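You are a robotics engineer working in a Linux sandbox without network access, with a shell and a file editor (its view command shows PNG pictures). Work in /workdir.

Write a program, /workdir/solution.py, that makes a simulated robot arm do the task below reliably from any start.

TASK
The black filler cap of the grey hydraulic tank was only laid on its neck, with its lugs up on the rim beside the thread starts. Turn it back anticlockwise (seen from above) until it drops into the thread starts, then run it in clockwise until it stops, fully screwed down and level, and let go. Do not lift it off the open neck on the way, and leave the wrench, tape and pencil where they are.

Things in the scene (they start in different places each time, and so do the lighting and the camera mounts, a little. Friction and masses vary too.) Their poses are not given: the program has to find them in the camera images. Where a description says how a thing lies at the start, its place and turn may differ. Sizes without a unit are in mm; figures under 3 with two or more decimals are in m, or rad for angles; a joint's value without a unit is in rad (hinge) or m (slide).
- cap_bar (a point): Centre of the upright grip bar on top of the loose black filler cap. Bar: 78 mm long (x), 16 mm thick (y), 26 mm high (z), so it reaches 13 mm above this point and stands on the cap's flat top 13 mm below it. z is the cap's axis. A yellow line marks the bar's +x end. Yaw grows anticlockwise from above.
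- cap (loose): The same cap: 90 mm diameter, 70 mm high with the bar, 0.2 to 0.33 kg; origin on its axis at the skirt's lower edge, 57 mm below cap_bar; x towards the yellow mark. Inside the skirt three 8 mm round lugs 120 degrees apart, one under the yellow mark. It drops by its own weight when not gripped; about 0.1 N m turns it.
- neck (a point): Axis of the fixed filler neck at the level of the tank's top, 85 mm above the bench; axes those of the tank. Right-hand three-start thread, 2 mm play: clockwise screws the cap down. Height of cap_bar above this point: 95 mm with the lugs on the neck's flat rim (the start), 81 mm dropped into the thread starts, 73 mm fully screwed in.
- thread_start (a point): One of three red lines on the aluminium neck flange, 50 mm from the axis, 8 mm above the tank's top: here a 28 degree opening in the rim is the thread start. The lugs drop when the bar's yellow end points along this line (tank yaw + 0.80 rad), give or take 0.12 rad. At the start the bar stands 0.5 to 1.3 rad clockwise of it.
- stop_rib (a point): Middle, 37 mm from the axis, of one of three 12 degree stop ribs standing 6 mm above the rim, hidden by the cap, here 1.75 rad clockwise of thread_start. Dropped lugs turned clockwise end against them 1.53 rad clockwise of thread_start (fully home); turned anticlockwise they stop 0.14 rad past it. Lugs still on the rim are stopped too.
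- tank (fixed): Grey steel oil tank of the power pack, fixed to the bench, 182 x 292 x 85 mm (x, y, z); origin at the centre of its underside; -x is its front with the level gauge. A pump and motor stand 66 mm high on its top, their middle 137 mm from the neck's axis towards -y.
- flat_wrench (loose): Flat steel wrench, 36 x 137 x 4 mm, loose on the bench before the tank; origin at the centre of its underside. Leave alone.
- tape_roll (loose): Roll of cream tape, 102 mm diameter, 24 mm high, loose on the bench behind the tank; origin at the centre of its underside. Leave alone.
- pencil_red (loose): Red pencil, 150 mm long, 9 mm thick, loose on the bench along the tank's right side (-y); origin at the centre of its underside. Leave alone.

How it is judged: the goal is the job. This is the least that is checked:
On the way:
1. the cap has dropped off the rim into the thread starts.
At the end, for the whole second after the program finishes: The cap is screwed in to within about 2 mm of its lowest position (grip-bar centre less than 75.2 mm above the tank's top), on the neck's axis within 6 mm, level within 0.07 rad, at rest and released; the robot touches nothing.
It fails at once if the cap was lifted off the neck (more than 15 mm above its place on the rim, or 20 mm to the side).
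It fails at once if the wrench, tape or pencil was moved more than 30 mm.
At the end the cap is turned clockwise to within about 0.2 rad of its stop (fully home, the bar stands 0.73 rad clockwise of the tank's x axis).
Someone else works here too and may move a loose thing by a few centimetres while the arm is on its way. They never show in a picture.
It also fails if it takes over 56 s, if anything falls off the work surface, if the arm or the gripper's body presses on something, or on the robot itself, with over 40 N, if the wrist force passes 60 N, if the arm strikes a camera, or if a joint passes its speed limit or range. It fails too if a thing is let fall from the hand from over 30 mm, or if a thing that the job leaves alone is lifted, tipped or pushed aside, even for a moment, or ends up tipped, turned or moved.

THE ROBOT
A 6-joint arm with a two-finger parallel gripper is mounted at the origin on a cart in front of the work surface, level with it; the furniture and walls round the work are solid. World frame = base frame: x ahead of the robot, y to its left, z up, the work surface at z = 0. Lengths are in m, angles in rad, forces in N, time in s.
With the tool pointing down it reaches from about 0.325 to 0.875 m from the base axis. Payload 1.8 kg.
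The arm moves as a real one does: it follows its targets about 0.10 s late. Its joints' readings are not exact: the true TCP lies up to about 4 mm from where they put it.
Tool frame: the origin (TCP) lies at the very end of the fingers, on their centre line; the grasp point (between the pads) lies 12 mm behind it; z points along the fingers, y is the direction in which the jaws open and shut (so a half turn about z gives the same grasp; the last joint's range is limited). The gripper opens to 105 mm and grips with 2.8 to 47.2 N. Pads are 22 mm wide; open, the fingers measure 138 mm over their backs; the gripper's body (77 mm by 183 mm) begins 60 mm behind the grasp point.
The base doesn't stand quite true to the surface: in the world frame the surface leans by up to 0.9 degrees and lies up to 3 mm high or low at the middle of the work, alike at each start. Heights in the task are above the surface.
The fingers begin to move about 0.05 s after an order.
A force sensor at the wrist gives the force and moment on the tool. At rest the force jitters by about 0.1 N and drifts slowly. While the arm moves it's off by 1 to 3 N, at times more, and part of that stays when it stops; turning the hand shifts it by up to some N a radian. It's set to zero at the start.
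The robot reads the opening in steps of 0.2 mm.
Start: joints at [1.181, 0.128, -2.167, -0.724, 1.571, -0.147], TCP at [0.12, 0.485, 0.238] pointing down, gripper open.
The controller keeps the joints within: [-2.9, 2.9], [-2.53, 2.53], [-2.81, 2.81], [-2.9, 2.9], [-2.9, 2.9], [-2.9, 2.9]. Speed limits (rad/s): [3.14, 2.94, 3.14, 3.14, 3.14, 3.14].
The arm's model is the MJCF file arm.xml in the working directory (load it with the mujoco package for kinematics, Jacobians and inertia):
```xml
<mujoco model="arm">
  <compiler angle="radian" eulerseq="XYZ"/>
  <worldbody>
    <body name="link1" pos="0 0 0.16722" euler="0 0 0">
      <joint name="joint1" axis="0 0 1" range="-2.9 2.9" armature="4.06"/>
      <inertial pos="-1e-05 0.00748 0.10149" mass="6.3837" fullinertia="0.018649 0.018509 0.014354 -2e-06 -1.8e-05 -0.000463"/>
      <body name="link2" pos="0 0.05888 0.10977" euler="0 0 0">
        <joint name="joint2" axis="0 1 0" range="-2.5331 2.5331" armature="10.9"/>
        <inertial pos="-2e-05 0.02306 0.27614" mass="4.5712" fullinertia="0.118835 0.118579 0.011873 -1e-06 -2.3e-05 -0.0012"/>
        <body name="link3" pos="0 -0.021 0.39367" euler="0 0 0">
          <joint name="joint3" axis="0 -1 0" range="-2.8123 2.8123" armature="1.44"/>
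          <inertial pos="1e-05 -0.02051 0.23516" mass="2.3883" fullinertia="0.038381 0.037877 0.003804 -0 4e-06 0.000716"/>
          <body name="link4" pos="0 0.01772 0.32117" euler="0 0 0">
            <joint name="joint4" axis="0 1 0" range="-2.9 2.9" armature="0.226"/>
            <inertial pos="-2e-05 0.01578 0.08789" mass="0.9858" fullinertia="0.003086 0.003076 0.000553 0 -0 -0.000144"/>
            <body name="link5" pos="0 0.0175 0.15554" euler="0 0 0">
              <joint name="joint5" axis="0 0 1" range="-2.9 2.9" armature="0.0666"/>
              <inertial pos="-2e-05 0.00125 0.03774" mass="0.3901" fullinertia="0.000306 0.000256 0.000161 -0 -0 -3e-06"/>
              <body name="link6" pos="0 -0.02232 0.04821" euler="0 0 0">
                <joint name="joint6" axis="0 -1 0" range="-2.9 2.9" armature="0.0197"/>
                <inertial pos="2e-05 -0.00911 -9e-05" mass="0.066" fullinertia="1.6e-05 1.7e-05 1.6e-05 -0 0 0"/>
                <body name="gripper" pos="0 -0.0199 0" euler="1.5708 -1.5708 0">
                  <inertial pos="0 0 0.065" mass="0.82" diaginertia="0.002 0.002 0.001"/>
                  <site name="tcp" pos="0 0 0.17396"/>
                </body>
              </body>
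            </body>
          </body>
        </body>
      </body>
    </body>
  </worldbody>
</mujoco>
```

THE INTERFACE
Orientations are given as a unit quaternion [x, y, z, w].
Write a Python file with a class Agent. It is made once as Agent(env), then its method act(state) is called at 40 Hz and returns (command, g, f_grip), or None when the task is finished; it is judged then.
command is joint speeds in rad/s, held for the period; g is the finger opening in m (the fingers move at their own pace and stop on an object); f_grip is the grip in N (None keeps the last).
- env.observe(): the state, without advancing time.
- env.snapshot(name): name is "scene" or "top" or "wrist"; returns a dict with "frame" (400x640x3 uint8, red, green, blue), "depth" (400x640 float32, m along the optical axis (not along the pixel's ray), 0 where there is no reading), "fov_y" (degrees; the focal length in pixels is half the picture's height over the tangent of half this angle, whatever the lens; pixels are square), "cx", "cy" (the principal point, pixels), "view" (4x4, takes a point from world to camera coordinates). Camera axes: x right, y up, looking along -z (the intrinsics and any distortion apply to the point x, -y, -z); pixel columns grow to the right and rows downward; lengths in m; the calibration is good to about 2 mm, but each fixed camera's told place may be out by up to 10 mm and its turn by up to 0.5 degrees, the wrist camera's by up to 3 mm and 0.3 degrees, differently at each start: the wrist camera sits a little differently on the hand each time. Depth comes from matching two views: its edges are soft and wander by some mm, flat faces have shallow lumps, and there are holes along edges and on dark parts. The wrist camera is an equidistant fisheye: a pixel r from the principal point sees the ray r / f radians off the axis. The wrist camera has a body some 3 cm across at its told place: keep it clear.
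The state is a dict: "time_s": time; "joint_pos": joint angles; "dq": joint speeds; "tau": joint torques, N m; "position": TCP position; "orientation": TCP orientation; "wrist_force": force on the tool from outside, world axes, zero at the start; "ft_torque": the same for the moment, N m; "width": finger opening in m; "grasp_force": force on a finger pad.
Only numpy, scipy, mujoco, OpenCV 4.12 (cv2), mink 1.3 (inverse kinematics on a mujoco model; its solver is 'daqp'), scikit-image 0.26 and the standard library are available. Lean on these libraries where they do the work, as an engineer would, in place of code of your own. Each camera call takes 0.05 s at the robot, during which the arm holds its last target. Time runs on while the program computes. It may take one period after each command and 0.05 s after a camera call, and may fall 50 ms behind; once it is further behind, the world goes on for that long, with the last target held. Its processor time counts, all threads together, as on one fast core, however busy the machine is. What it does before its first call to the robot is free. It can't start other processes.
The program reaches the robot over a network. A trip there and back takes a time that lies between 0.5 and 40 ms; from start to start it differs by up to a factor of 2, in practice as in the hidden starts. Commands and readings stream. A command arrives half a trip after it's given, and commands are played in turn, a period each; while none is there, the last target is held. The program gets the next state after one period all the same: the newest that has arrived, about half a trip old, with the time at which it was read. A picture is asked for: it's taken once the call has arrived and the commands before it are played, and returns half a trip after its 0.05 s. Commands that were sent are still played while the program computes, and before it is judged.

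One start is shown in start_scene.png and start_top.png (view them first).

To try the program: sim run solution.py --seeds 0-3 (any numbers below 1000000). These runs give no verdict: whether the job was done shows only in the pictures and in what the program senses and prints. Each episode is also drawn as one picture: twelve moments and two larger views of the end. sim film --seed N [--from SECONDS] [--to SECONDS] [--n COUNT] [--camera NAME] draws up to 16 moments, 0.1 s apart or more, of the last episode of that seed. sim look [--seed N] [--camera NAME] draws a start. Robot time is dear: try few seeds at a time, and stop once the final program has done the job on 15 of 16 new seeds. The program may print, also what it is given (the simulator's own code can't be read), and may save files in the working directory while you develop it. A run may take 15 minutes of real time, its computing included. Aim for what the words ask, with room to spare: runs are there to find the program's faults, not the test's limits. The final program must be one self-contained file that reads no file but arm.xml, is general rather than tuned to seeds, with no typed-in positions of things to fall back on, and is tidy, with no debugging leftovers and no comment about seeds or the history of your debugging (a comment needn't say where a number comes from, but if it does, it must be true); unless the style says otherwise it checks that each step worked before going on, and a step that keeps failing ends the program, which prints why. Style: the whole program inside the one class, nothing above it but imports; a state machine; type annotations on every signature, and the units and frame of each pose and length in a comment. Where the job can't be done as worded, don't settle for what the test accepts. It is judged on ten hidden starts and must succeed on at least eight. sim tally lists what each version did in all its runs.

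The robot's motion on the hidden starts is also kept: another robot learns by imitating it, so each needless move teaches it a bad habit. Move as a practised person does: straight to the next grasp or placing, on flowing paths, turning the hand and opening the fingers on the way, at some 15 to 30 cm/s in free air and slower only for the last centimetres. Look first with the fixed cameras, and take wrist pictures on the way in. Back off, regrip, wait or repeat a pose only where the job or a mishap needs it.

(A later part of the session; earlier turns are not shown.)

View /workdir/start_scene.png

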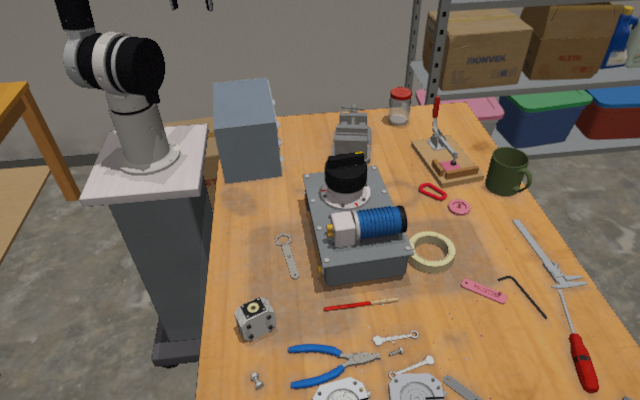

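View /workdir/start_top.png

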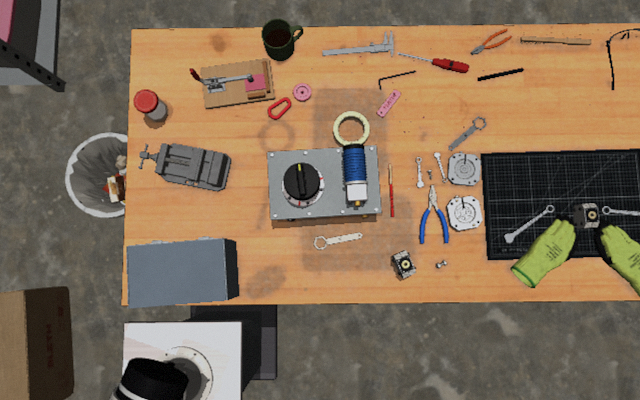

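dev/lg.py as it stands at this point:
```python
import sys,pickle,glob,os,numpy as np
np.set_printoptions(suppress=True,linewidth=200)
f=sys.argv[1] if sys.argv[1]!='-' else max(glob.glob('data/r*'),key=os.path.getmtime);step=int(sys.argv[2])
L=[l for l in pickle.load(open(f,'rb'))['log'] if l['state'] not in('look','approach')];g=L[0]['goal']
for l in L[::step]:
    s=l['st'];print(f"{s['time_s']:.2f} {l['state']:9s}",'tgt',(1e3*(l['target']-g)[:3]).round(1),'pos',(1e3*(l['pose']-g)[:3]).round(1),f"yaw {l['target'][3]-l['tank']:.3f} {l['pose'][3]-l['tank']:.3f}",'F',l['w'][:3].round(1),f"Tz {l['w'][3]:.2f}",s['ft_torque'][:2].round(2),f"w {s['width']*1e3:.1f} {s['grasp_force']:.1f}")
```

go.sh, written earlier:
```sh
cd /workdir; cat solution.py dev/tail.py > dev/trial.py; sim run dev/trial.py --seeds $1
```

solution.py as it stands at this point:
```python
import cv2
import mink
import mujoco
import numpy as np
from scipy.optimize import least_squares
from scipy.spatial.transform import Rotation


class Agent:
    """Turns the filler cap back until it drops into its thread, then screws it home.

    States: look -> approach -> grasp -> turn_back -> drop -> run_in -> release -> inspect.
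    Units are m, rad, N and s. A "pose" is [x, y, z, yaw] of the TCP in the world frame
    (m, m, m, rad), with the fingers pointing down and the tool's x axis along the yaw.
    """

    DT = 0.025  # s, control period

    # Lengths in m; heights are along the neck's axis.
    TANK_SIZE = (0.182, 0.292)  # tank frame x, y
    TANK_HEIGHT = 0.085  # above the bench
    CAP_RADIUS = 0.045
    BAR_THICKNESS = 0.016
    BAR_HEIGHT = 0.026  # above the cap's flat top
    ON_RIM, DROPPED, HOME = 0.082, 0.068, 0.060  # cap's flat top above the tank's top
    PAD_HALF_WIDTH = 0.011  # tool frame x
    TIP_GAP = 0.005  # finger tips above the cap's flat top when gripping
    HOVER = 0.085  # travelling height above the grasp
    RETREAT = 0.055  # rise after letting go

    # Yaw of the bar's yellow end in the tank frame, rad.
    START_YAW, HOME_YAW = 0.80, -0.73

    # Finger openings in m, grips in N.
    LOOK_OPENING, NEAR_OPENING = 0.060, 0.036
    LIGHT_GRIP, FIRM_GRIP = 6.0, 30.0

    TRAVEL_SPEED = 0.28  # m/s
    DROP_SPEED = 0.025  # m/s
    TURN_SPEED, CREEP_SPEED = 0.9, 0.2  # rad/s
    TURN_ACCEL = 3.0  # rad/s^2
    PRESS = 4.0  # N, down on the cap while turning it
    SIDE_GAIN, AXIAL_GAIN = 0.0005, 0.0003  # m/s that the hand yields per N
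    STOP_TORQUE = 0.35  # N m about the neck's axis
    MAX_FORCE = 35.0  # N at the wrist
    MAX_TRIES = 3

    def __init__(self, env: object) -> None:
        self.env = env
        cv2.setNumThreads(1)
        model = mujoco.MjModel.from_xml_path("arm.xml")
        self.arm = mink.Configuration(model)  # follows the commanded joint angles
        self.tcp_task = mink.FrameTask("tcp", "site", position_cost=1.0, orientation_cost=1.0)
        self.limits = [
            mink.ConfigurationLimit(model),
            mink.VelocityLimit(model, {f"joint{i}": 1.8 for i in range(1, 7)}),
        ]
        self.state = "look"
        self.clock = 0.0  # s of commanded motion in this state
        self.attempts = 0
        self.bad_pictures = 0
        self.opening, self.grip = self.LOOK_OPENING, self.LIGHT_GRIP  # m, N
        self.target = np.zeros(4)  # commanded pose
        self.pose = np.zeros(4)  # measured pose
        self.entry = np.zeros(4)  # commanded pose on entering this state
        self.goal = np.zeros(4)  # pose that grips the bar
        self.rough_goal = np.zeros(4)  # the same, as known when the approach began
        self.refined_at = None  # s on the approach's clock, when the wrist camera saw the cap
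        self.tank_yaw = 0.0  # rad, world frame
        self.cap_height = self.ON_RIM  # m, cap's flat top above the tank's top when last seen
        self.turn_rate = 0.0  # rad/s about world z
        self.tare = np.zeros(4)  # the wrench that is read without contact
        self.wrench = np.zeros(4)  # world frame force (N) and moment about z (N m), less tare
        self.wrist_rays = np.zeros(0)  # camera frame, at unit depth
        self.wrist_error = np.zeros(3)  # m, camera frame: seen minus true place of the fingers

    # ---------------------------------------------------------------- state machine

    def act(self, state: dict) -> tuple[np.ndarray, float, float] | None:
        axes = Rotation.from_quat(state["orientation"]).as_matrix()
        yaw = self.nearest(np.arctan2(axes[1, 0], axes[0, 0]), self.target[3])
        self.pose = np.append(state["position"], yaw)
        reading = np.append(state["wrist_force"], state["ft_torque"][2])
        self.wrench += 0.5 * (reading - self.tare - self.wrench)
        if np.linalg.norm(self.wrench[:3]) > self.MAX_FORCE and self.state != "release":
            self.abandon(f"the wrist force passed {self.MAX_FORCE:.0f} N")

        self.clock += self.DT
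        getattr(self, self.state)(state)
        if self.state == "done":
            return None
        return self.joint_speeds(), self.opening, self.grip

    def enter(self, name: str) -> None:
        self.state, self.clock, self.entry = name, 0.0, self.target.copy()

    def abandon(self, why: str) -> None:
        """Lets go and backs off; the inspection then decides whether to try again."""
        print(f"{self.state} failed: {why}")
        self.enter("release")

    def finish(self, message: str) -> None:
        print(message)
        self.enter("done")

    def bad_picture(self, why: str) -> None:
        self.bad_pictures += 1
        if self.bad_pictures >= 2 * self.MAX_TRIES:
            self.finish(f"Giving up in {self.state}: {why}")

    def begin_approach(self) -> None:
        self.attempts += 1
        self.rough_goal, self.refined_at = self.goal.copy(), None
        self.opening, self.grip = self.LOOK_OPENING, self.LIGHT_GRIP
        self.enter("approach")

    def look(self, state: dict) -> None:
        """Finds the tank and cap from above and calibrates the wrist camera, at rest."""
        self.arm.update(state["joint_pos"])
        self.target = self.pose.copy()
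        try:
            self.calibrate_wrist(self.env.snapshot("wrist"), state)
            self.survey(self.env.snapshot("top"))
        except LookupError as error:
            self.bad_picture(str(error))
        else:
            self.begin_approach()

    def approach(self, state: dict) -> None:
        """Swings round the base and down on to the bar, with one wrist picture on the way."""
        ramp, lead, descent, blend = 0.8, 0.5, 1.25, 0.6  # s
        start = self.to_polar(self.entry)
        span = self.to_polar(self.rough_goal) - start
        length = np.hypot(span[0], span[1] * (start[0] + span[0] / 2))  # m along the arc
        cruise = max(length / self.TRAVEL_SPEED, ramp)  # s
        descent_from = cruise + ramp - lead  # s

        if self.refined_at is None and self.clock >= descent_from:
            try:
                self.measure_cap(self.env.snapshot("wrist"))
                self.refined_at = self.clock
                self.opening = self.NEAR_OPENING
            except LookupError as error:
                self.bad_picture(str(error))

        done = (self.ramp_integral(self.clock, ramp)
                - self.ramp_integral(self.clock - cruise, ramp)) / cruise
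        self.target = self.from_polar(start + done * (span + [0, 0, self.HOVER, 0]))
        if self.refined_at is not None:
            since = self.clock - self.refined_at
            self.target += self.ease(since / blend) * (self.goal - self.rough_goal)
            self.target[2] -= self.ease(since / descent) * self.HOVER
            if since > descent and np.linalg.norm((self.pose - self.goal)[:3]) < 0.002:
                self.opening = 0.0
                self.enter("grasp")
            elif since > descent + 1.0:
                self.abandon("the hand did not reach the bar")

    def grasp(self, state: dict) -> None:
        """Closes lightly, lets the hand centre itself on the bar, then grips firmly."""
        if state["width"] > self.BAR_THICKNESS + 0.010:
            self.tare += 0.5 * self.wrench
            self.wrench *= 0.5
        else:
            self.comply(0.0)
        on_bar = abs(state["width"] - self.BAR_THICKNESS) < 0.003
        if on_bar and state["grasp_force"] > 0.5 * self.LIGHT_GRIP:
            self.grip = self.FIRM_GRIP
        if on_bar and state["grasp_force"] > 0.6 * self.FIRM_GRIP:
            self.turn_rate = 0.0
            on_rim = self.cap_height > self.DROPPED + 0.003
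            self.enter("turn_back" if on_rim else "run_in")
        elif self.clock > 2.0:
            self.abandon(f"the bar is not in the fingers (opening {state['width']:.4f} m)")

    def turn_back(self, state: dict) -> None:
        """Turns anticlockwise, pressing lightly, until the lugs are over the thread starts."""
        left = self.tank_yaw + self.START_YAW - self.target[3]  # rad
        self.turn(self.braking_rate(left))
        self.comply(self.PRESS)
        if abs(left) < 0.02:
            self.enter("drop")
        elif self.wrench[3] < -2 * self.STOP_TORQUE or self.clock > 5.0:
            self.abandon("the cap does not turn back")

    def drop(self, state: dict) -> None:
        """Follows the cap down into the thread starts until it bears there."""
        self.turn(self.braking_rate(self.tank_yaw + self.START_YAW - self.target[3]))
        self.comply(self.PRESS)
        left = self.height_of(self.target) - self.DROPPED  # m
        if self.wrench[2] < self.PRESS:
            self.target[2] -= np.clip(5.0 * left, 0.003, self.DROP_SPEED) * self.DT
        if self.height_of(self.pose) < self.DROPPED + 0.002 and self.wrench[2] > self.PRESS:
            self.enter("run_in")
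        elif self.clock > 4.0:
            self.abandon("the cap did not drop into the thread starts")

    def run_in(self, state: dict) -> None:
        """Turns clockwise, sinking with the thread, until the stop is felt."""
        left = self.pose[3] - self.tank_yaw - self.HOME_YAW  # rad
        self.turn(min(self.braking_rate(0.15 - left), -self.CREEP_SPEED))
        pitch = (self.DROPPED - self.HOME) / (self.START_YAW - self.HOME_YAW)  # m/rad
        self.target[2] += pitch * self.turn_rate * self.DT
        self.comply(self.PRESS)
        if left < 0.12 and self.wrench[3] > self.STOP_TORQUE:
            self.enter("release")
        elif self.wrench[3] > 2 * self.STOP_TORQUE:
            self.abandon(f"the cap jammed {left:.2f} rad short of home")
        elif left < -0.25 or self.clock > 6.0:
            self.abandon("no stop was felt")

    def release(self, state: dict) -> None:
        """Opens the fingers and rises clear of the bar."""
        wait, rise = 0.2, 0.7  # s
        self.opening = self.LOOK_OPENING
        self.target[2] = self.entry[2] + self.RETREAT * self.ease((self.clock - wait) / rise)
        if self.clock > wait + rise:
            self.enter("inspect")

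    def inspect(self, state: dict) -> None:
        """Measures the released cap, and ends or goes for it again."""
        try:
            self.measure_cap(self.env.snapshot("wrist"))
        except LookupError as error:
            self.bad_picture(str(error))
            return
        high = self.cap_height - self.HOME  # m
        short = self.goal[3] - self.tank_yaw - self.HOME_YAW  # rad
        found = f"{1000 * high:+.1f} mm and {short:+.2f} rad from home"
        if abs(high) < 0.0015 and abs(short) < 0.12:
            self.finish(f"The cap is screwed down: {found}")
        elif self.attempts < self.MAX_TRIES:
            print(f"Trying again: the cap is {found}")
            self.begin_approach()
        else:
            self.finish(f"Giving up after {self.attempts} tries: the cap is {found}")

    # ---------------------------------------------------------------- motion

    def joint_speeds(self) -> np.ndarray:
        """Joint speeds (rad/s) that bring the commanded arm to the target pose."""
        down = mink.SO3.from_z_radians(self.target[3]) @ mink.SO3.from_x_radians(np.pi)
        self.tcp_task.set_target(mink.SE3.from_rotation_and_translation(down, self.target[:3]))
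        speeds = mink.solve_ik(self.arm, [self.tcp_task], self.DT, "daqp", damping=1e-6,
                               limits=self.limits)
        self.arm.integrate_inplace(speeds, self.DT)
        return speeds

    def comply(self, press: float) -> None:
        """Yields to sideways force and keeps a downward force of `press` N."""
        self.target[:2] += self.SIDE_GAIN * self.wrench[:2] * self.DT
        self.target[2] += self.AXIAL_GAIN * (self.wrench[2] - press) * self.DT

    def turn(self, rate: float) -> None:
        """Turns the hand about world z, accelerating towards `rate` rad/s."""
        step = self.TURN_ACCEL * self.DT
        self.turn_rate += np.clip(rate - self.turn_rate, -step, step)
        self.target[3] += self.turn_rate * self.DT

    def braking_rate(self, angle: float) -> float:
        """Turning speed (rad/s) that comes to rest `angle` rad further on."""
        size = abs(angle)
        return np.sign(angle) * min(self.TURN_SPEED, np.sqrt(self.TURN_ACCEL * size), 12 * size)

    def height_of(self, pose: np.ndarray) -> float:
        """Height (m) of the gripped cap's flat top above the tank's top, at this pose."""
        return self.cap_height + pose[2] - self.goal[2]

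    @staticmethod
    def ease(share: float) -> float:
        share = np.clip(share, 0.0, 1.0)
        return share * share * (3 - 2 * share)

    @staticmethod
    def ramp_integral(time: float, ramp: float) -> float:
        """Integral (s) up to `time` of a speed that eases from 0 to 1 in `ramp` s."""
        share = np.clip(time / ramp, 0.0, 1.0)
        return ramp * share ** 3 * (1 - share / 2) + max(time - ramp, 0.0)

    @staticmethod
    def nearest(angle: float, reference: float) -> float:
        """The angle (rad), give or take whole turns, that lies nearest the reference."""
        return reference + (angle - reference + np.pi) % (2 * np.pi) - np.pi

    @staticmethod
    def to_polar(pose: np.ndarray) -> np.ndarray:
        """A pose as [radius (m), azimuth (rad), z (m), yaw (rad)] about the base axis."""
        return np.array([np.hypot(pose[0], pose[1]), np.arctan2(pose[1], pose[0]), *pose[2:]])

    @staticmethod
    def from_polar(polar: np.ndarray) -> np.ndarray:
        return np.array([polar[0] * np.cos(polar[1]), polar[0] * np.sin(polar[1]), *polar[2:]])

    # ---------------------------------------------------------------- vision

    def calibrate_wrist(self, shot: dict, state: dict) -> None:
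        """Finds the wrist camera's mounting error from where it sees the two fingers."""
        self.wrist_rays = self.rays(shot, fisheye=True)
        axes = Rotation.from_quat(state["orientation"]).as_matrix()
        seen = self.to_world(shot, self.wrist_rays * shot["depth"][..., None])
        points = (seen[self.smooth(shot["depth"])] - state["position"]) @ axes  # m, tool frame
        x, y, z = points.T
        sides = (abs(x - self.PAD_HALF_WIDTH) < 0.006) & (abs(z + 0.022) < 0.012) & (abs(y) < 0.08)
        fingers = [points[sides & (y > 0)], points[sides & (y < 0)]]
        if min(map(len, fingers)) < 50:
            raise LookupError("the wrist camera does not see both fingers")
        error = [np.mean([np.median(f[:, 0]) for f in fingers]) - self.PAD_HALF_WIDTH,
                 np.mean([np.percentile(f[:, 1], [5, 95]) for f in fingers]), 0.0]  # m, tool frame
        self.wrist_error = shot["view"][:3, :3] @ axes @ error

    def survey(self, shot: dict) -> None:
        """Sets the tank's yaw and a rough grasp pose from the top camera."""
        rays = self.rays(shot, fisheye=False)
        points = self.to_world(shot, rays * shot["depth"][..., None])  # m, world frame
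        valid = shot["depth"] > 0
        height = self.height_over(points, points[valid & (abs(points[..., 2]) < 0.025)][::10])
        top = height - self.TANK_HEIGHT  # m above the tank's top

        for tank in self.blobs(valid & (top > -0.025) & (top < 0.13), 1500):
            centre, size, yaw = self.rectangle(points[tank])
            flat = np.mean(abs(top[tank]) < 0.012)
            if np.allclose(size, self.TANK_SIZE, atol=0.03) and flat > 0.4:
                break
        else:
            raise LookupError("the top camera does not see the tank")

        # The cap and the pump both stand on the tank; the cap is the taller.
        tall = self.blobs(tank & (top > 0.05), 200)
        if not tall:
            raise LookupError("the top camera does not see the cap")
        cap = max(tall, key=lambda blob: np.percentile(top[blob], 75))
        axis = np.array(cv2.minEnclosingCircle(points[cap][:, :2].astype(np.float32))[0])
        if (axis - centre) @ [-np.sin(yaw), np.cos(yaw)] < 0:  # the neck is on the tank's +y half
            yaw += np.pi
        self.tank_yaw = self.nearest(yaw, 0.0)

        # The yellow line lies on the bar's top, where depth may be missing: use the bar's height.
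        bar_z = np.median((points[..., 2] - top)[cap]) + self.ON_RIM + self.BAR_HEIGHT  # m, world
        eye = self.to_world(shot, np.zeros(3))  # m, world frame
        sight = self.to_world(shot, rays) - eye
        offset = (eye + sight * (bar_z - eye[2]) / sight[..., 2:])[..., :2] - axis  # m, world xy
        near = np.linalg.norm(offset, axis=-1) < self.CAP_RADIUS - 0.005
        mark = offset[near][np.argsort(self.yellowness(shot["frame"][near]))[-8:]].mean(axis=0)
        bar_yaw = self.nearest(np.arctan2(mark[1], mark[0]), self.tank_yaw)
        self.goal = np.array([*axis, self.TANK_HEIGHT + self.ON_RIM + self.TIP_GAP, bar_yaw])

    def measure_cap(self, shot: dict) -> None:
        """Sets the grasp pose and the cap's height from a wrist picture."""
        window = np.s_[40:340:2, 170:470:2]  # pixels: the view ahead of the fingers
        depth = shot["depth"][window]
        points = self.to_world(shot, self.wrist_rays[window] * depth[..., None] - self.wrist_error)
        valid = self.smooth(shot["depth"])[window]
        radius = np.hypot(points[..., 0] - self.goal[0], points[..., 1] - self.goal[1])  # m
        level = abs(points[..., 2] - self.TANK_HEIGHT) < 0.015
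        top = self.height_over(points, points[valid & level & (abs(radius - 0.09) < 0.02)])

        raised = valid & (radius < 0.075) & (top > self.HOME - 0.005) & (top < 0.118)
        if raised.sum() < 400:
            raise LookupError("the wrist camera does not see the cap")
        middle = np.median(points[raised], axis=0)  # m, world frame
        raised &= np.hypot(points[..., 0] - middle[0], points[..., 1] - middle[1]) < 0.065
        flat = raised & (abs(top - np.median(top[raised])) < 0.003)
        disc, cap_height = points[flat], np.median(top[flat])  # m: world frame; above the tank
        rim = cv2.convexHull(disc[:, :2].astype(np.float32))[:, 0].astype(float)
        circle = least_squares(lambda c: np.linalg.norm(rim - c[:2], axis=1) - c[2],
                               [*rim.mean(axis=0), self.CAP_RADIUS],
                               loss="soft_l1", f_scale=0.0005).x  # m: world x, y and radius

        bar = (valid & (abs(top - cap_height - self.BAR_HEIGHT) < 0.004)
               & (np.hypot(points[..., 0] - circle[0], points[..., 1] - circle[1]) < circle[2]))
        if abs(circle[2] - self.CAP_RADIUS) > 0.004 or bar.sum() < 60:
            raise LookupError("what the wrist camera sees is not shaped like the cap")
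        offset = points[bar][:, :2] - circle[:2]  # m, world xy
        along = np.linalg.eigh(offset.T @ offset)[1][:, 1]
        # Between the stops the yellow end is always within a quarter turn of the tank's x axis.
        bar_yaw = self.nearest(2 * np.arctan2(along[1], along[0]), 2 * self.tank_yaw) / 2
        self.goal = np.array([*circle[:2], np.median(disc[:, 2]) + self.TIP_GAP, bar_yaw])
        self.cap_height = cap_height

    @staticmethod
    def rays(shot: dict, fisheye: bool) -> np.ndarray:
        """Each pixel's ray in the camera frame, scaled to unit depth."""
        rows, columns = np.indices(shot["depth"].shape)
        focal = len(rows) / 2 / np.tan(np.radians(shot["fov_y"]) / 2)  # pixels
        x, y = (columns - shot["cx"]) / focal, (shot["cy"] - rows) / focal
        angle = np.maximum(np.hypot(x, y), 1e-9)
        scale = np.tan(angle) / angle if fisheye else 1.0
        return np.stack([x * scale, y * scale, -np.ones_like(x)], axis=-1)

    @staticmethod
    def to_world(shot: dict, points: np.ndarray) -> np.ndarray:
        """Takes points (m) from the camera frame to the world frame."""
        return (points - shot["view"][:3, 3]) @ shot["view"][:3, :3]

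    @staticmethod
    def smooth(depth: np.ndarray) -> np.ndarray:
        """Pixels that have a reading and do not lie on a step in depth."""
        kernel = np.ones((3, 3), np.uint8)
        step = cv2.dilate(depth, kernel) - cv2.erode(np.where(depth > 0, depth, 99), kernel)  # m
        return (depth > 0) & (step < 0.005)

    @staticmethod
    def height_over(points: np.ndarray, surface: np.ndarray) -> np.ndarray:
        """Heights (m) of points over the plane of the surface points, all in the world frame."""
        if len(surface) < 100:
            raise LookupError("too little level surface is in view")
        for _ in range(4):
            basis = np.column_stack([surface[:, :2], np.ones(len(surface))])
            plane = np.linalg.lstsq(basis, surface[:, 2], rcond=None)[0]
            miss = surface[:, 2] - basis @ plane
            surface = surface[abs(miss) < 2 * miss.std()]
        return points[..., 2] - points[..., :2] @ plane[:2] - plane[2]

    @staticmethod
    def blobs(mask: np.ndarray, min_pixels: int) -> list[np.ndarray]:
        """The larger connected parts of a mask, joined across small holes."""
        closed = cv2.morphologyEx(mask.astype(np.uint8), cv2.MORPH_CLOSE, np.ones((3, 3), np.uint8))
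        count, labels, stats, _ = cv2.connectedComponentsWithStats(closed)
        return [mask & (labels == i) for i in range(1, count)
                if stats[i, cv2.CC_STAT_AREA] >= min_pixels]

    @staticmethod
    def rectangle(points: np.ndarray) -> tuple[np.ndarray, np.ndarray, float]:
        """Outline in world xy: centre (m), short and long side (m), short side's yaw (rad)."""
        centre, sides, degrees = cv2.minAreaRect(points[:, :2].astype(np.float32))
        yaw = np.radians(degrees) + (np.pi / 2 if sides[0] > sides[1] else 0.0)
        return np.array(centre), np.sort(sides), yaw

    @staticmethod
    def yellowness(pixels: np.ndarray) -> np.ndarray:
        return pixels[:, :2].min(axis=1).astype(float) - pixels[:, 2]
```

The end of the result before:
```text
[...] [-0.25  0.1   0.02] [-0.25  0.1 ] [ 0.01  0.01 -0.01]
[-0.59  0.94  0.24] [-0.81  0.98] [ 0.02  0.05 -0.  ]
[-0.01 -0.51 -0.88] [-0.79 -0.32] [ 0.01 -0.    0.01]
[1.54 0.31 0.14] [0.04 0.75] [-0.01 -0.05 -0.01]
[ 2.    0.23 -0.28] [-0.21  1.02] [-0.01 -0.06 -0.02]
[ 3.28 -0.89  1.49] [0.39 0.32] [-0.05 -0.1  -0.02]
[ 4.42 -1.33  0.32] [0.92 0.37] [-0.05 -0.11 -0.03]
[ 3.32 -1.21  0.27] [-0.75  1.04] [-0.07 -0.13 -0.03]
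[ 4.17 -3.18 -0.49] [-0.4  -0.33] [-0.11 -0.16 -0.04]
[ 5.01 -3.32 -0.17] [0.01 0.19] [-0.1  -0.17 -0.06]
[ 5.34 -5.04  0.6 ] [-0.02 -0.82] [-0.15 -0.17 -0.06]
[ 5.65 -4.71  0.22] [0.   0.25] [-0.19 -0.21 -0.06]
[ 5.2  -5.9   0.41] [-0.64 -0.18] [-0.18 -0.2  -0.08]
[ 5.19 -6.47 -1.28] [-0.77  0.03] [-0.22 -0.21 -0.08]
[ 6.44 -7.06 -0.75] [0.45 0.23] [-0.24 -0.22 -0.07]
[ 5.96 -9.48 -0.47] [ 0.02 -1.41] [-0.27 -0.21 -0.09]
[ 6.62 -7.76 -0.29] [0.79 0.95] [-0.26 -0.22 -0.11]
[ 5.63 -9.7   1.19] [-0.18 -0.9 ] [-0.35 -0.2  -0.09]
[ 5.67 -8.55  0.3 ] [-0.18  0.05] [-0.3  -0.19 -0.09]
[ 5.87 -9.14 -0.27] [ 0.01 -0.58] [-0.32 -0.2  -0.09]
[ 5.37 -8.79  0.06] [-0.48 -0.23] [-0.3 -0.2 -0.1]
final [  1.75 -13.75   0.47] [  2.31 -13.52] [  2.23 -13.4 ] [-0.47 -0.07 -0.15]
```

```bash
cd /workdir; python - <<'E'
s=open('solution.py').read()
def rep(a,b):
    global s
    assert s.count(a)==1,a
    s=s.replace(a,b)
rep("import cv2\n","from typing import Any\n\nimport cv2\n")
rep("env: object","env: Any")
rep('''        self.tare = np.zeros(4)  # the wrench that is read without contact
        self.wrench = np.zeros(4)  # world frame force (N) and moment about z (N m), less tare
''','''        self.zero_yaw = 0.0  # rad, world frame: the hand's yaw when the force sensor was zeroed
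        self.reading = np.zeros(4)  # world frame force (N) and moment about z (N m), as read
        self.wrench = np.zeros(4)  # the same, smoothed and without the sensor's errors
        self.tare = np.zeros(4)  # sensor error left over just before the grasp
        self.shift = np.zeros(3)  # weights of the sensor errors that come with turning the hand
        self.shift_normal, self.shift_sum = np.eye(3), np.zeros(3)  # their normal equations
''')
rep('''        reading = np.append(state["wrist_force"], state["ft_torque"][2])
        self.wrench += 0.5 * (reading - self.tare - self.wrench)
''','''        self.reading = np.append(state["wrist_force"], state["ft_torque"][2])
        contact = self.reading - self.shift_basis() @ self.shift - self.tare
        self.wrench += 0.5 * (contact - self.wrench)
''')
rep('''        self.target = self.pose.copy()
''','''        self.target, self.zero_yaw = self.pose.copy(), self.pose[3]
''')
rep("0.8, 0.5, 1.25, 0.6","0.8, 0.4, 1.1, 0.55")
rep('''        if self.refined_at is None and self.clock >= descent_from:
''','''        if self.pose[2] > self.goal[2] + self.BAR_HEIGHT:
            self.learn_shift()
        if self.refined_at is None and self.clock >= descent_from:
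''')
rep('''    def comply(self''','''    def shift_basis(self) -> np.ndarray:
        """Wrench errors per unit weight: a force that turns with the hand, a moment per rad."""
        yaw = self.pose[3]
        cos, sin = np.cos(yaw) - np.cos(self.zero_yaw), np.sin(yaw) - np.sin(self.zero_yaw)
        return np.array([[cos, -sin, 0], [sin, cos, 0], [0, 0, 0], [0, 0, yaw - self.zero_yaw]])

    def learn_shift(self) -> None:
        """Adds a reading taken in free air to the least-squares fit of those weights."""
        basis = self.shift_basis()
        self.shift_normal += basis.T @ basis
        self.shift_sum += basis.T @ self.reading
        self.shift = np.linalg.solve(self.shift_normal, self.shift_sum)

    def comply(self''')
rep("-------- motion","-------- motion and force")
rep("0.0005, 0.0003","0.0008, 0.0006")
rep("0.9, 0.2  #","0.9, 0.25  #")
rep("if abs(left) < 0.02:","if abs(left) < 0.03:")
rep('''        left = self.height_of(self.target) - self.DROPPED  # m
        if self.wrench[2] < self.PRESS:
            self.target[2] -= np.clip(5.0 * left, 0.003, self.DROP_SPEED) * self.DT
        if self.height_of(self.pose) < self.DROPPED + 0.002 and self.wrench[2] > self.PRESS:
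''','''        left = self.height_of(self.target) - self.DROPPED + 0.002  # m, allowing for the arm's give
        bearing = self.wrench[2] > self.PRESS / 2
        if not bearing:
            self.target[2] -= np.clip(6.0 * left, 0.002, self.DROP_SPEED) * self.DT
        if bearing and self.height_of(self.pose) < self.DROPPED + 0.003:
''')
rep("braking_rate(0.15 - left)","braking_rate(0.12 - left)")
rep("170:470:2","140:500:2")
open('solution.py','w').write(s)
E
bash dev/go.sh 0-2; python dev/lg.py - 3
```

```text
seed 0: ran (12.22 s)
  peaks (forces smoothed over 0.04 s; joint_speed as a share of its limit): {'wrist_N': 10.74, 'joint_speed': 0.29}
  printed:
    0.00 look->approach cpu 0.103 goal [ 0.502  -0.3403  0.172  -0.3251] pose [0.12   0.4848 0.2376 1.328 ] h 0.1476 rel 1.646 [0. 0. 0. 0.]
    4.34 approach->approach cpu 0.024 goal [ 0.4928 -0.3397  0.1735 -0.2871] pose [ 0.5244 -0.301   0.2607 -0.2613] h 0.1690 rel 0.057 [-0.42 -0.72 -0.16 -0.01]
    5.56 approach->grasp cpu 0.000 goal [ 0.4928 -0.3397  0.1735 -0.2871] pose [ 0.4933 -0.34    0.1752 -0.2869] h 0.0835 rel 0.032 [-0.06 -0.08 -0.03 -0.01]
    5.81 grasp->turn_back cpu 0.000 goal [ 0.4928 -0.3397  0.1735 -0.2871] pose [ 0.4935 -0.3402  0.1742 -0.2869] h 0.0825 rel 0.032 [ 0.09 -0.31  0.51 -0.  ]
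    6.93 turn_back->drop cpu 0.000 goal [ 0.4928 -0.3397  0.1735 -0.2871] pose [ 0.4932 -0.3398  0.1731  0.4186] h 0.0814 rel 0.737 [-0.07  0.11 -1.71  0.01]
    7.51 drop->run_in cpu 0.000 goal [ 0.4928 -0.3397  0.1735 -0.2871] pose [ 0.4937 -0.3403  0.1602  0.4819] h 0.0685 rel 0.800 [-1.31  1.05  2.45  0.03]
    9.93 run_in->release cpu 0.000 goal [ 0.4928 -0.3397  0.1735 -0.2871] pose [ 0.4922 -0.342   0.1521 -1.0714] h 0.0604 rel -0.753 [-2.2  -6.47  5.6   0.45]
    10.83 release->inspect cpu 0.001 goal [ 0.4928 -0.3397  0.1735 -0.2871] pose [ 0.4898 -0.3404  0.1979 -1.1063] h 0.1063 rel -0.788 [-0.4  -0.48  0.01  0.  ]
    The cap is screwed down: -0.2 mm and -0.01 rad from home
    10.86 inspect->done cpu 0.012 goal [ 0.4911 -0.3422  0.1514 -1.0549] pose [ 0.49   -0.3406  0.2    -1.1064] h 0.1083 rel -0.788 [-0.37 -0.42  0.06  0.01]
    data/r2841665156.pkl tank -0.318 cal [-0.2 -1.7 -0.5]
seed 1: ran (11.97 s)
  peaks (forces smoothed over 0.04 s; joint_speed as a share of its limit): {'wrist_N': 17.39, 'joint_speed': 0.29}
  printed:
    0.00 look->approach cpu 0.134 goal [ 0.4918 -0.257   0.172  -0.0197] pose [0.12   0.4848 0.2376 1.328 ] h 0.1476 rel 1.026 [0. 0. 0. 0.]
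    3.94 approach->approach cpu 0.021 goal [ 0.4932 -0.272   0.1734  0.1307] pose [ 0.5099 -0.2186  0.2613  0.037 ] h 0.1697 rel -0.265 [-1.08 -0.72 -1.28 -0.02]
    5.23 approach->grasp cpu 0.001 goal [ 0.4932 -0.272   0.1734  0.1307] pose [ 0.4942 -0.273   0.1745  0.1303] h 0.0829 rel -0.172 [-0.06  0.13 -0.07  0.  ]
    5.48 grasp->turn_back cpu 0.000 goal [ 0.4932 -0.272   0.1734  0.1307] pose [ 0.4939 -0.2728  0.1742  0.1301] h 0.0826 rel -0.172 [ 0.09 -0.2   0.47 -0.01]
    6.83 turn_back->drop cpu 0.001 goal [ 0.4932 -0.272   0.1734  0.1307] pose [ 0.493  -0.2722  0.1721  1.0372] h 0.0805 rel 0.735 [ 0.17  0.37 -3.33  0.03]
    7.38 drop->run_in cpu 0.000 goal [ 0.4932 -0.272   0.1734  0.1307] pose [ 0.4936 -0.2725  0.1601  1.0997] h 0.0685 rel 0.798 [-4.33  5.17  6.16  0.05]
    9.68 run_in->release cpu 0.000 goal [ 0.4932 -0.272   0.1734  0.1307] pose [ 0.4942 -0.2725  0.1524 -0.4192] h 0.0608 rel -0.721 [ 0.35 -6.86  4.22  0.45]
    10.58 release->inspect cpu 0.000 goal [ 0.4932 -0.272   0.1734  0.1307] pose [ 0.4917 -0.2686  0.1966 -0.4505] h 0.1050 rel -0.752 [-0.05 -0.27 -0.4  -0.04]
    The cap is screwed down: -0.2 mm and +0.04 rad from home
    10.61 inspect->done cpu 0.012 goal [ 0.4944 -0.2725  0.1514 -0.3925] pose [ 0.492  -0.2688  0.1986 -0.4505] h 0.1069 rel -0.753 [ 0.17 -0.29 -0.39 -0.02]
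    data/r2843062656.pkl tank 0.302 cal [-3.  -1.2 -0.4]
seed 2: ran (12.6 s)
  peaks (forces smoothed over 0.04 s; joint_speed as a share of its limit): {'wrist_N': 13.19, 'joint_speed': 0.29}
  printed:
    0.00 look->approach cpu 0.133 goal [ 0.6059 -0.2608  0.172  -0.9463] pose [0.12   0.4848 0.2376 1.328 ] h 0.1476 rel 1.609 [0. 0. 0. 0.]
    4.17 approach->approach cpu 0.013 goal [ 0.5931 -0.2702  0.1731 -0.7396] pose [ 0.6184 -0.218   0.2597 -0.8564] h 0.1685 rel -0.575 [-1.18 -0.3   0.1   0.01]
    5.41 approach->grasp cpu 0.000 goal [ 0.5931 -0.2702  0.1731 -0.7396] pose [ 0.5937 -0.271   0.1746 -0.7406] h 0.0834 rel -0.459 [-0.29  0.27 -0.32  0.  ]
    5.66 grasp->turn_back cpu 0.001 goal [ 0.5931 -0.2702  0.1731 -0.7396] pose [ 0.5937 -0.2709  0.174  -0.7401] h 0.0828 rel -0.459 [ 0.21  0.17  0.33 -0.01]
    7.31 turn_back->drop cpu 0.000 goal [ 0.5931 -0.2702  0.1731 -0.7396] pose [ 0.5937 -0.2699  0.1725  0.4413] h 0.0813 rel 0.723 [ 3.85  5.91 -1.93 -0.06]
    7.96 drop->run_in cpu 0.000 goal [ 0.5931 -0.2702  0.1731 -0.7396] pose [ 0.5951 -0.2684  0.1601  0.5132] h 0.0689 rel 0.794 [-0.63 -0.89  2.17 -0.02]
    10.31 run_in->release cpu 0.000 goal [ 0.5931 -0.2702  0.1731 -0.7396] pose [ 0.5938 -0.2716  0.1518 -1.0164] h 0.0605 rel -0.735 [-6.11  4.8   8.83  0.41]
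    11.21 release->inspect cpu 0.001 goal [ 0.5931 -0.2702  0.1731 -0.7396] pose [ 0.5915 -0.2733  0.2006 -1.0555] h 0.1094 rel -0.774 [ 0.29 -0.28  0.41  0.01]
    The cap is screwed down: -0.1 mm and -0.00 rad from home
    11.23 inspect->done cpu 0.009 goal [ 0.5929 -0.2711  0.1509 -1.0157] pose [ 0.5916 -0.2734  0.2025 -1.0555] h 0.1114 rel -0.774 [ 0.16 -0.26  0.34  0.01]
    data/r2845301175.pkl tank -0.281 cal [-0.7 -2.4 -0.8]
seed 0 drawn, picture: /workdir/pics/film_12_0.png
seed 1 drawn, picture: /workdir/pics/film_12_1.png
seed 2 drawn, picture: /workdir/pics/film_12_2.png
3 run
5.43 grasp     tgt [ 0. -0.  0.] pos [ 0.6 -0.7  1. ] yaw -0.458 -0.459 F [-0.1  0.1 -0.1] Tz -0.00 [-0.03 -0.03] w 36.0 0.0
5.51 grasp     tgt [ 0. -0.  0.] pos [ 0.6 -0.7  0.8] yaw -0.458 -0.459 F [-0.1 -0.   0.1] Tz 0.00 [-0.02 -0.02] w 32.8 0.0
5.58 grasp     tgt [-0. -0.  0.] pos [ 0.7 -0.8  0.9] yaw -0.458 -0.459 F [-0.   0.   0.3] Tz -0.00 [-0.02 -0.02] w 21.3 0.0
5.66 grasp     tgt [0. 0. 0.] pos [ 0.6 -0.7  0.9] yaw -0.458 -0.459 F [0.2 0.2 0.3] Tz -0.01 [-0.01 -0.05] w 15.8 30.0
5.73 turn_back tgt [ 0.   0.  -0.1] pos [ 0.6 -0.7  0.8] yaw -0.447 -0.459 F [ 0.3 -0.1  0.9] Tz -0.01 [ 0.04 -0.08] w 15.8 30.0
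5.81 turn_back tgt [ 0.  -0.  -0.3] pos [ 0.6 -0.7  0.8] yaw -0.419 -0.453 F [ 0.4 -0.2  1. ] Tz -0.02 [ 0.01 -0.11] w 15.8 30.0
5.88 turn_back tgt [ 0.1 -0.  -0.4] pos [ 0.6 -0.7  0.8] yaw -0.374 -0.435 F [ 0.5 -0.6  1.1] Tz -0.03 [ 0.02 -0.11] w 15.8 30.0
5.96 turn_back tgt [ 0.1 -0.1 -0.5] pos [ 0.6 -0.7  0.8] yaw -0.312 -0.401 F [ 0.3 -0.4  0.7] Tz -0.04 [ 0.02 -0.11] w 15.8 30.0
6.03 turn_back tgt [ 0.1 -0.1 -0.7] pos [ 0.7 -0.7  0.9] yaw -0.245 -0.351 F [ 0.3 -0.1  0.8] Tz -0.03 [ 0.04 -0.13] w 15.8 30.0
6.11 turn_back tgt [ 0.1 -0.1 -0.8] pos [ 0.7 -0.7  0.9] yaw -0.177 -0.289 F [ 0.4 -0.3  0.5] Tz -0.03 [ 0.03 -0.14] w 15.8 30.0
6.18 turn_back tgt [ 0.2 -0.1 -1. ] pos [ 0.7 -0.7  0.9] yaw -0.110 -0.223 F [0.5 0.  0.3] Tz -0.02 [ 0.03 -0.14] w 15.8 30.0
6.26 turn_back tgt [ 0.2 -0.1 -1.2] pos [ 0.7 -0.7  0.9] yaw -0.042 -0.156 F [ 0.7 -0.6  0.2] Tz -0.02 [ 0.06 -0.12] w 15.8 30.0
6.33 turn_back tgt [ 0.2 -0.1 -1.4] pos [ 0.7 -0.8  0.9] yaw 0.025 -0.089 F [ 0.7 -0.1 -0.3] Tz -0.02 [ 0.06 -0.11] w 15.8 30.0
6.41 turn_back tgt [ 0.3 -0.1 -1.6] pos [ 0.7 -0.8  0.9] yaw 0.093 -0.021 F [ 0.3 -0.2 -0.6] Tz -0.02 [ 0.06 -0.1 ] w 15.8 30.0
6.48 turn_back tgt [ 0.3 -0.1 -1.8] pos [ 0.8 -0.8  0.9] yaw 0.160 0.046 F [ 1.   0.6 -0.5] Tz -0.02 [ 0.23 -0.21] w 15.8 30.0
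6.56 turn_back tgt [ 0.4 -0.1 -2. ] pos [ 0.8 -0.7  0.9] yaw 0.228 0.114 F [ 2.3  0.8 -1.2] Tz -0.04 [ 0.43 -0.46] w 15.8 30.0
6.63 turn_back tgt [ 0.6  0.  -2.2] pos [ 0.9 -0.7  0.9] yaw 0.295 0.181 F [ 2.1  2.2 -1. ] Tz -0.06 [ 0.85 -0.53] w 15.8 30.0
6.71 turn_back tgt [ 0.7  0.2 -2.4] pos [ 1.2 -0.7  0.8] yaw 0.363 0.248 F [2.1 3.7 1.9] Tz -0.08 [ 1.11 -0.32] w 15.8 30.0
6.78 turn_back tgt [ 0.8  0.5 -2.4] pos [ 1.5 -0.6  0.8] yaw 0.430 0.315 F [2.3 5.1 4. ] Tz -0.12 [ 1.39 -0.37] w 15.8 30.0
6.86 turn_back tgt [ 0.9  0.9 -2.3] pos [ 1.5 -0.5  0.7] yaw 0.498 0.382 F [1.6 6.7 5.7] Tz -0.14 [ 1.73 -0.13] w 15.8 30.1
6.93 turn_back tgt [ 1.   1.3 -2.2] pos [ 1.6 -0.4  0.7] yaw 0.565 0.449 F [0.3 7.7 6.6] Tz -0.16 [1.92 0.01] w 15.8 30.1
7.01 turn_back tgt [ 1.   1.8 -2.1] pos [ 1.6 -0.3  0.7] yaw 0.625 0.516 F [1.1 8.2 6. ] Tz -0.16 [ 2.02 -0.18] w 15.8 30.1
7.08 turn_back tgt [ 1.   2.3 -2.1] pos [ 1.4 -0.2  0.5] yaw 0.676 0.579 F [-0.   8.2  3.3] Tz -0.11 [ 2.01 -0.08] w 15.8 30.1
7.16 turn_back tgt [ 1.1  2.7 -2.3] pos [ 0.9  0.1 -0.2] yaw 0.719 0.635 F [ 2.5  6.7 -0.5] Tz -0.07 [ 1.57 -0.67] w 15.8 30.0
7.23 turn_back tgt [ 1.3  3.1 -2.5] pos [ 0.7  0.3 -0.4] yaw 0.753 0.683 F [ 3.4  6.2 -1.7] Tz -0.07 [ 1.54 -0.8 ] w 15.8 30.0
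7.31 turn_back tgt [ 1.5  3.4 -2.8] pos [ 0.6  0.3 -0.6] yaw 0.778 0.723 F [ 3.9  5.9 -1.9] Tz -0.06 [ 1.49 -0.95] w 15.8 30.0
7.38 drop      tgt [ 1.8  3.8 -4.9] pos [ 0.6  0.4 -0.6] yaw 0.793 0.753 F [ 4.5  6.4 -2.3] Tz -0.09 [ 1.58 -1.05] w 15.8 30.0
7.46 drop      tgt [ 2.   4.2 -7. ] pos [ 0.9  0.2 -1. ] yaw 0.797 0.774 F [ 3.1  7.2 -0.6] Tz -0.06 [ 2.01 -0.48] w 15.8 30.0
7.53 drop      tgt [ 2.2  4.7 -9.1] pos [ 0.7  0.3 -3.2] yaw 0.799 0.785 F [ 2.8  7.5 -0.3] Tz -0.03 [ 1.95 -0.6 ] w 15.8 30.0
7.61 drop      tgt [  2.4   5.1 -11.2] pos [ 0.6  0.3 -5.6] yaw 0.800 0.789 F [3.  7.6 0.1] Tz -0.01 [ 1.93 -0.64] w 15.8 30.0
7.68 drop      tgt [  2.5   5.6 -13.1] pos [ 0.7  0.5 -7.9] yaw 0.800 0.791 F [ 2.9  6.6 -0.5] Tz -0.02 [ 1.58 -0.59] w 15.8 30.0
7.76 drop      tgt [  2.7   5.9 -14.4] pos [ 0.8  0.8 -9.9] yaw 0.800 0.791 F [ 1.7  3.8 -1.6] Tz -0.02 [ 0.76 -0.34] w 15.8 30.0
7.83 drop      tgt [  2.7   6.  -15.2] pos [  0.9   1.  -11.8] yaw 0.800 0.792 F [ 0.7  0.9 -2.1] Tz -0.02 [ 0.11 -0.06] w 15.8 30.0
7.91 drop      tgt [  2.7   6.  -15.6] pos [  1.3   1.4 -13. ] yaw 0.800 0.793 F [-0.6 -0.5 -0.1] Tz -0.02 [0.01 0.04] w 15.8 30.0
7.98 run_in    tgt [  2.7   5.9 -15.8] pos [  2.4   2.1 -13.1] yaw 0.798 0.795 F [-0.6 -1.   2.9] Tz -0.01 [-0.09  0.11] w 15.8 30.0
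8.06 run_in    tgt [  2.6   5.8 -15.8] pos [  2.7   2.6 -13.1] yaw 0.781 0.797 F [-2.8 -2.   5.5] Tz -0.02 [-0.35  0.77] w 15.8 30.0
8.13 run_in    tgt [  2.3   5.7 -15.9] pos [  2.8   2.8 -13.1] yaw 0.748 0.791 F [-5.1 -1.7  7. ] Tz 0.04 [-0.09  1.2 ] w 15.8 30.0
8.21 run_in    tgt [  2.    5.6 -16. ] pos [  2.8   2.8 -13.1] yaw 0.697 0.768 F [-5.4 -2.3  6.6] Tz 0.09 [-0.32  1.02] w 15.8 30.0
8.28 run_in    tgt [  1.6   5.4 -16.2] pos [  2.8   2.9 -13.2] yaw 0.631 0.729 F [-5.4 -2.5  7.1] Tz 0.11 [-0.33  1.07] w 15.8 30.0
8.36 run_in    tgt [  1.3   5.3 -16.4] pos [  2.8   2.9 -13.2] yaw 0.564 0.675 F [-4.9 -2.1  8.4] Tz 0.11 [-0.19  0.97] w 15.8 30.0
8.43 run_in    tgt [  1.1   5.1 -16.6] pos [  2.7   2.9 -13.2] yaw 0.496 0.611 F [-3.8 -3.3  8.6] Tz 0.13 [-0.54  0.95] w 15.8 30.0
8.51 run_in    tgt [  0.9   4.9 -16.7] pos [  2.7   2.9 -13.3] yaw 0.429 0.545 F [-4.  -4.   8.5] Tz 0.11 [-0.6   0.91] w 15.8 30.0
8.58 run_in    tgt [  0.7   4.7 -16.9] pos [  2.5   2.9 -13.5] yaw 0.361 0.478 F [-2.5 -4.6  5.7] Tz 0.08 [-0.9   0.39] w 15.8 30.0
8.66 run_in    tgt [  0.6   4.4 -17.3] pos [  2.1   3.  -13.8] yaw 0.294 0.411 F [-1.5 -5.1  3.5] Tz 0.05 [-1.06  0.25] w 15.8 30.0
8.73 run_in    tgt [  0.6   4.  -17.7] pos [  1.9   3.1 -14.1] yaw 0.226 0.344 F [ 0.  -6.3  0.2] Tz 0.06 [-1.41  0.06] w 15.8 30.0
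8.81 run_in    tgt [  0.6   3.6 -18.3] pos [  1.8   3.  -14.5] yaw 0.159 0.277 F [ 0.1 -7.4  0.3] Tz 0.06 [-1.6  -0.02] w 15.8 30.0
8.88 run_in    tgt [  0.5   3.1 -18.7] pos [  2.    2.7 -15. ] yaw 0.091 0.210 F [-0.3 -8.   1.5] Tz 0.07 [-1.69  0.1 ] w 15.8 30.0
8.96 run_in    tgt [  0.5   2.6 -19.2] pos [  2.1   2.5 -15.5] yaw 0.024 0.143 F [-1.9 -8.1  3.3] Tz 0.08 [-1.69  0.43] w 15.8 30.0
9.03 run_in    tgt [  0.3   2.1 -19.5] pos [  2.1   2.4 -15.9] yaw -0.044 0.076 F [-2.5 -8.5  3.8] Tz 0.08 [-1.85  0.41] w 15.8 30.0
9.11 run_in    tgt [  0.2   1.6 -19.9] pos [  2.1   2.2 -16.3] yaw -0.111 0.010 F [-2.3 -9.7  3.8] Tz 0.10 [-2.    0.54] w 15.8 30.0
9.18 run_in    tgt [  0.1   0.9 -20.2] pos [  2.1   2.1 -16.7] yaw -0.179 -0.057 F [ -2.2 -10.4   3.1] Tz 0.11 [-2.14  0.58] w 15.8 30.0
9.26 run_in    tgt [ -0.1   0.3 -20.7] pos [  2.1   2.  -17.2] yaw -0.246 -0.124 F [ -2.3 -10.9   2.9] Tz 0.12 [-2.3   0.68] w 15.8 30.0
9.33 run_in    tgt [ -0.3  -0.4 -21. ] pos [  2.1   1.8 -17.6] yaw -0.314 -0.190 F [ -3.6 -11.5   4.4] Tz 0.12 [-2.31  1.01] w 15.8 30.0
9.41 run_in    tgt [ -0.5  -1.1 -21.3] pos [  2.    1.6 -18. ] yaw -0.381 -0.257 F [ -3.6 -11.    4.4] Tz 0.12 [-2.16  0.71] w 15.8 30.0
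9.48 run_in    tgt [ -0.6  -1.6 -21.7] pos [  1.8   1.3 -18.6] yaw -0.449 -0.324 F [-2.3 -7.7  4.4] Tz 0.10 [-1.29  0.53] w 15.8 30.0
9.56 run_in    tgt [ -0.8  -2.  -22. ] pos [  1.8   1.2 -19. ] yaw -0.512 -0.391 F [-1.6 -6.   4.1] Tz 0.07 [-0.99  0.31] w 15.8 30.0
9.63 run_in    tgt [ -0.8  -2.3 -22.3] pos [  1.7   1.  -19.4] yaw -0.567 -0.457 F [-1.5 -5.7  3.4] Tz 0.08 [-0.91  0.36] w 15.8 30.0
9.71 run_in    tgt [ -0.9  -2.6 -22.5] pos [  1.6   0.8 -19.8] yaw -0.610 -0.516 F [-1.3 -4.6  4. ] Tz 0.06 [-0.62  0.36] w 15.8 30.0
9.78 run_in    tgt [ -1.   -2.9 -22.7] pos [  1.6   0.8 -20.2] yaw -0.642 -0.566 F [-1.7 -3.9  3.6] Tz 0.05 [-0.65  0.25] w 15.8 30.0
9.86 run_in    tgt [ -1.1  -3.1 -22.9] pos [  1.6   0.6 -20.4] yaw -0.662 -0.605 F [-0.9 -3.3  3. ] Tz 0.05 [-0.53  0.18] w 15.8 30.0
9.93 run_in    tgt [ -1.1  -3.2 -23. ] pos [  1.6   0.5 -20.6] yaw -0.681 -0.633 F [-1.2 -3.2  3.1] Tz 0.04 [-0.52  0.24] w 15.8 30.0
10.01 run_in    tgt [ -1.2  -3.4 -23.1] pos [  1.5   0.4 -20.8] yaw -0.699 -0.656 F [-1.6 -2.4  3.9] Tz 0.05 [-0.38  0.25] w 15.8 30.0
10.08 run_in    tgt [ -1.3  -3.5 -23.2] pos [  1.5   0.  -21. ] yaw -0.718 -0.677 F [-0.1 -0.3  4.9] Tz 0.03 [ 0.05 -0.07] w 15.8 30.0
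10.16 run_in    tgt [ -1.2  -3.5 -23.2] pos [  1.2  -0.8 -21.1] yaw -0.737 -0.699 F [1.1 0.6 5.5] Tz -0.00 [ 0.21 -0.11] w 15.8 30.0
10.23 run_in    tgt [ -1.2  -3.4 -23.2] pos [  0.9  -1.4 -21.2] yaw -0.756 -0.718 F [-1.1  1.9  7.2] Tz 0.10 [0.68 0.65] w 15.8 30.0
10.31 run_in    tgt [ -1.5  -3.2 -23.1] pos [  0.8  -1.4 -21.4] yaw -0.774 -0.735 F [-6.1  4.8  8.8] Tz 0.41 [1.3  1.77] w 15.8 30.1
10.38 release   tgt [ -1.5  -3.2 -23.1] pos [  0.7  -1.3 -21.4] yaw -0.774 -0.752 F [-6.7  5.6  8.5] Tz 0.65 [1.06 1.44] w 16.0 30.3
10.46 release   tgt [ -1.5  -3.2 -23.1] pos [  0.5  -1.2 -21.8] yaw -0.774 -0.765 F [-0.7  0.7  1.3] Tz 0.10 [ 0.02 -0.02] w 22.3 0.0
10.53 release   tgt [ -1.5  -3.2 -22.9] pos [  0.2  -1.6 -21.9] yaw -0.774 -0.769 F [0.1 0.1 0. ] Tz 0.02 [-0.   -0.03] w 35.1 0.0
10.61 release   tgt [ -1.5  -3.2 -20.1] pos [ -0.2  -2.3 -21.9] yaw -0.774 -0.771 F [ 0.4 -0.3 -0.1] Tz 0.02 [-0.02 -0.01] w 49.1 0.0
10.68 release   tgt [ -1.5  -3.2 -14.5] pos [ -0.5  -3.  -21.9] yaw -0.774 -0.773 F [ 0.4 -0.  -0.3] Tz 0.01 [-0.01 -0.01] w 57.8 0.0
10.76 release   tgt [-1.5 -3.2 -7.1] pos [ -1.9  -2.6 -22.8] yaw -0.774 -0.773 F [ 0.6 -0.  -0.4] Tz 0.02 [-0.03 -0.02] w 59.6 0.0
10.83 release   tgt [-1.5 -3.2  1.4] pos [ -4.7  -1.2 -21.2] yaw -0.774 -0.774 F [ 0.  -0.4 -1. ] Tz 0.01 [0. 0.] w 59.9 0.0
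10.91 release   tgt [-1.5 -3.2 10.2] pos [ -4.8  -1.3 -12.6] yaw -0.774 -0.774 F [-0.2 -0.4 -0.7] Tz 0.01 [-0.01 -0.01] w 60.0 0.0
10.98 release   tgt [-1.5 -3.2 18.5] pos [-3.1 -2.3  0.3] yaw -0.774 -0.774 F [ 0.4 -0.1  0. ] Tz 0.02 [-0.02 -0.05] w 60.0 0.0
11.06 release   tgt [-1.5 -3.2 25.4] pos [-2.3 -2.8 11.6] yaw -0.774 -0.774 F [ 0.2 -0.3  0.5] Tz 0.01 [-0.02 -0.04] w 60.0 0.0
11.13 release   tgt [-1.5 -3.2 30.1] pos [-1.9 -2.8 20.5] yaw -0.774 -0.774 F [-0.2  0.   0.2] Tz 0.02 [-0.01 -0.01] w 60.0 0.0
11.21 release   tgt [-1.5 -3.2 31.9] pos [-1.6 -3.1 27.5] yaw -0.774 -0.774 F [ 0.3 -0.3  0.4] Tz 0.01 [-0.02 -0.04] w 60.0 0.0
```

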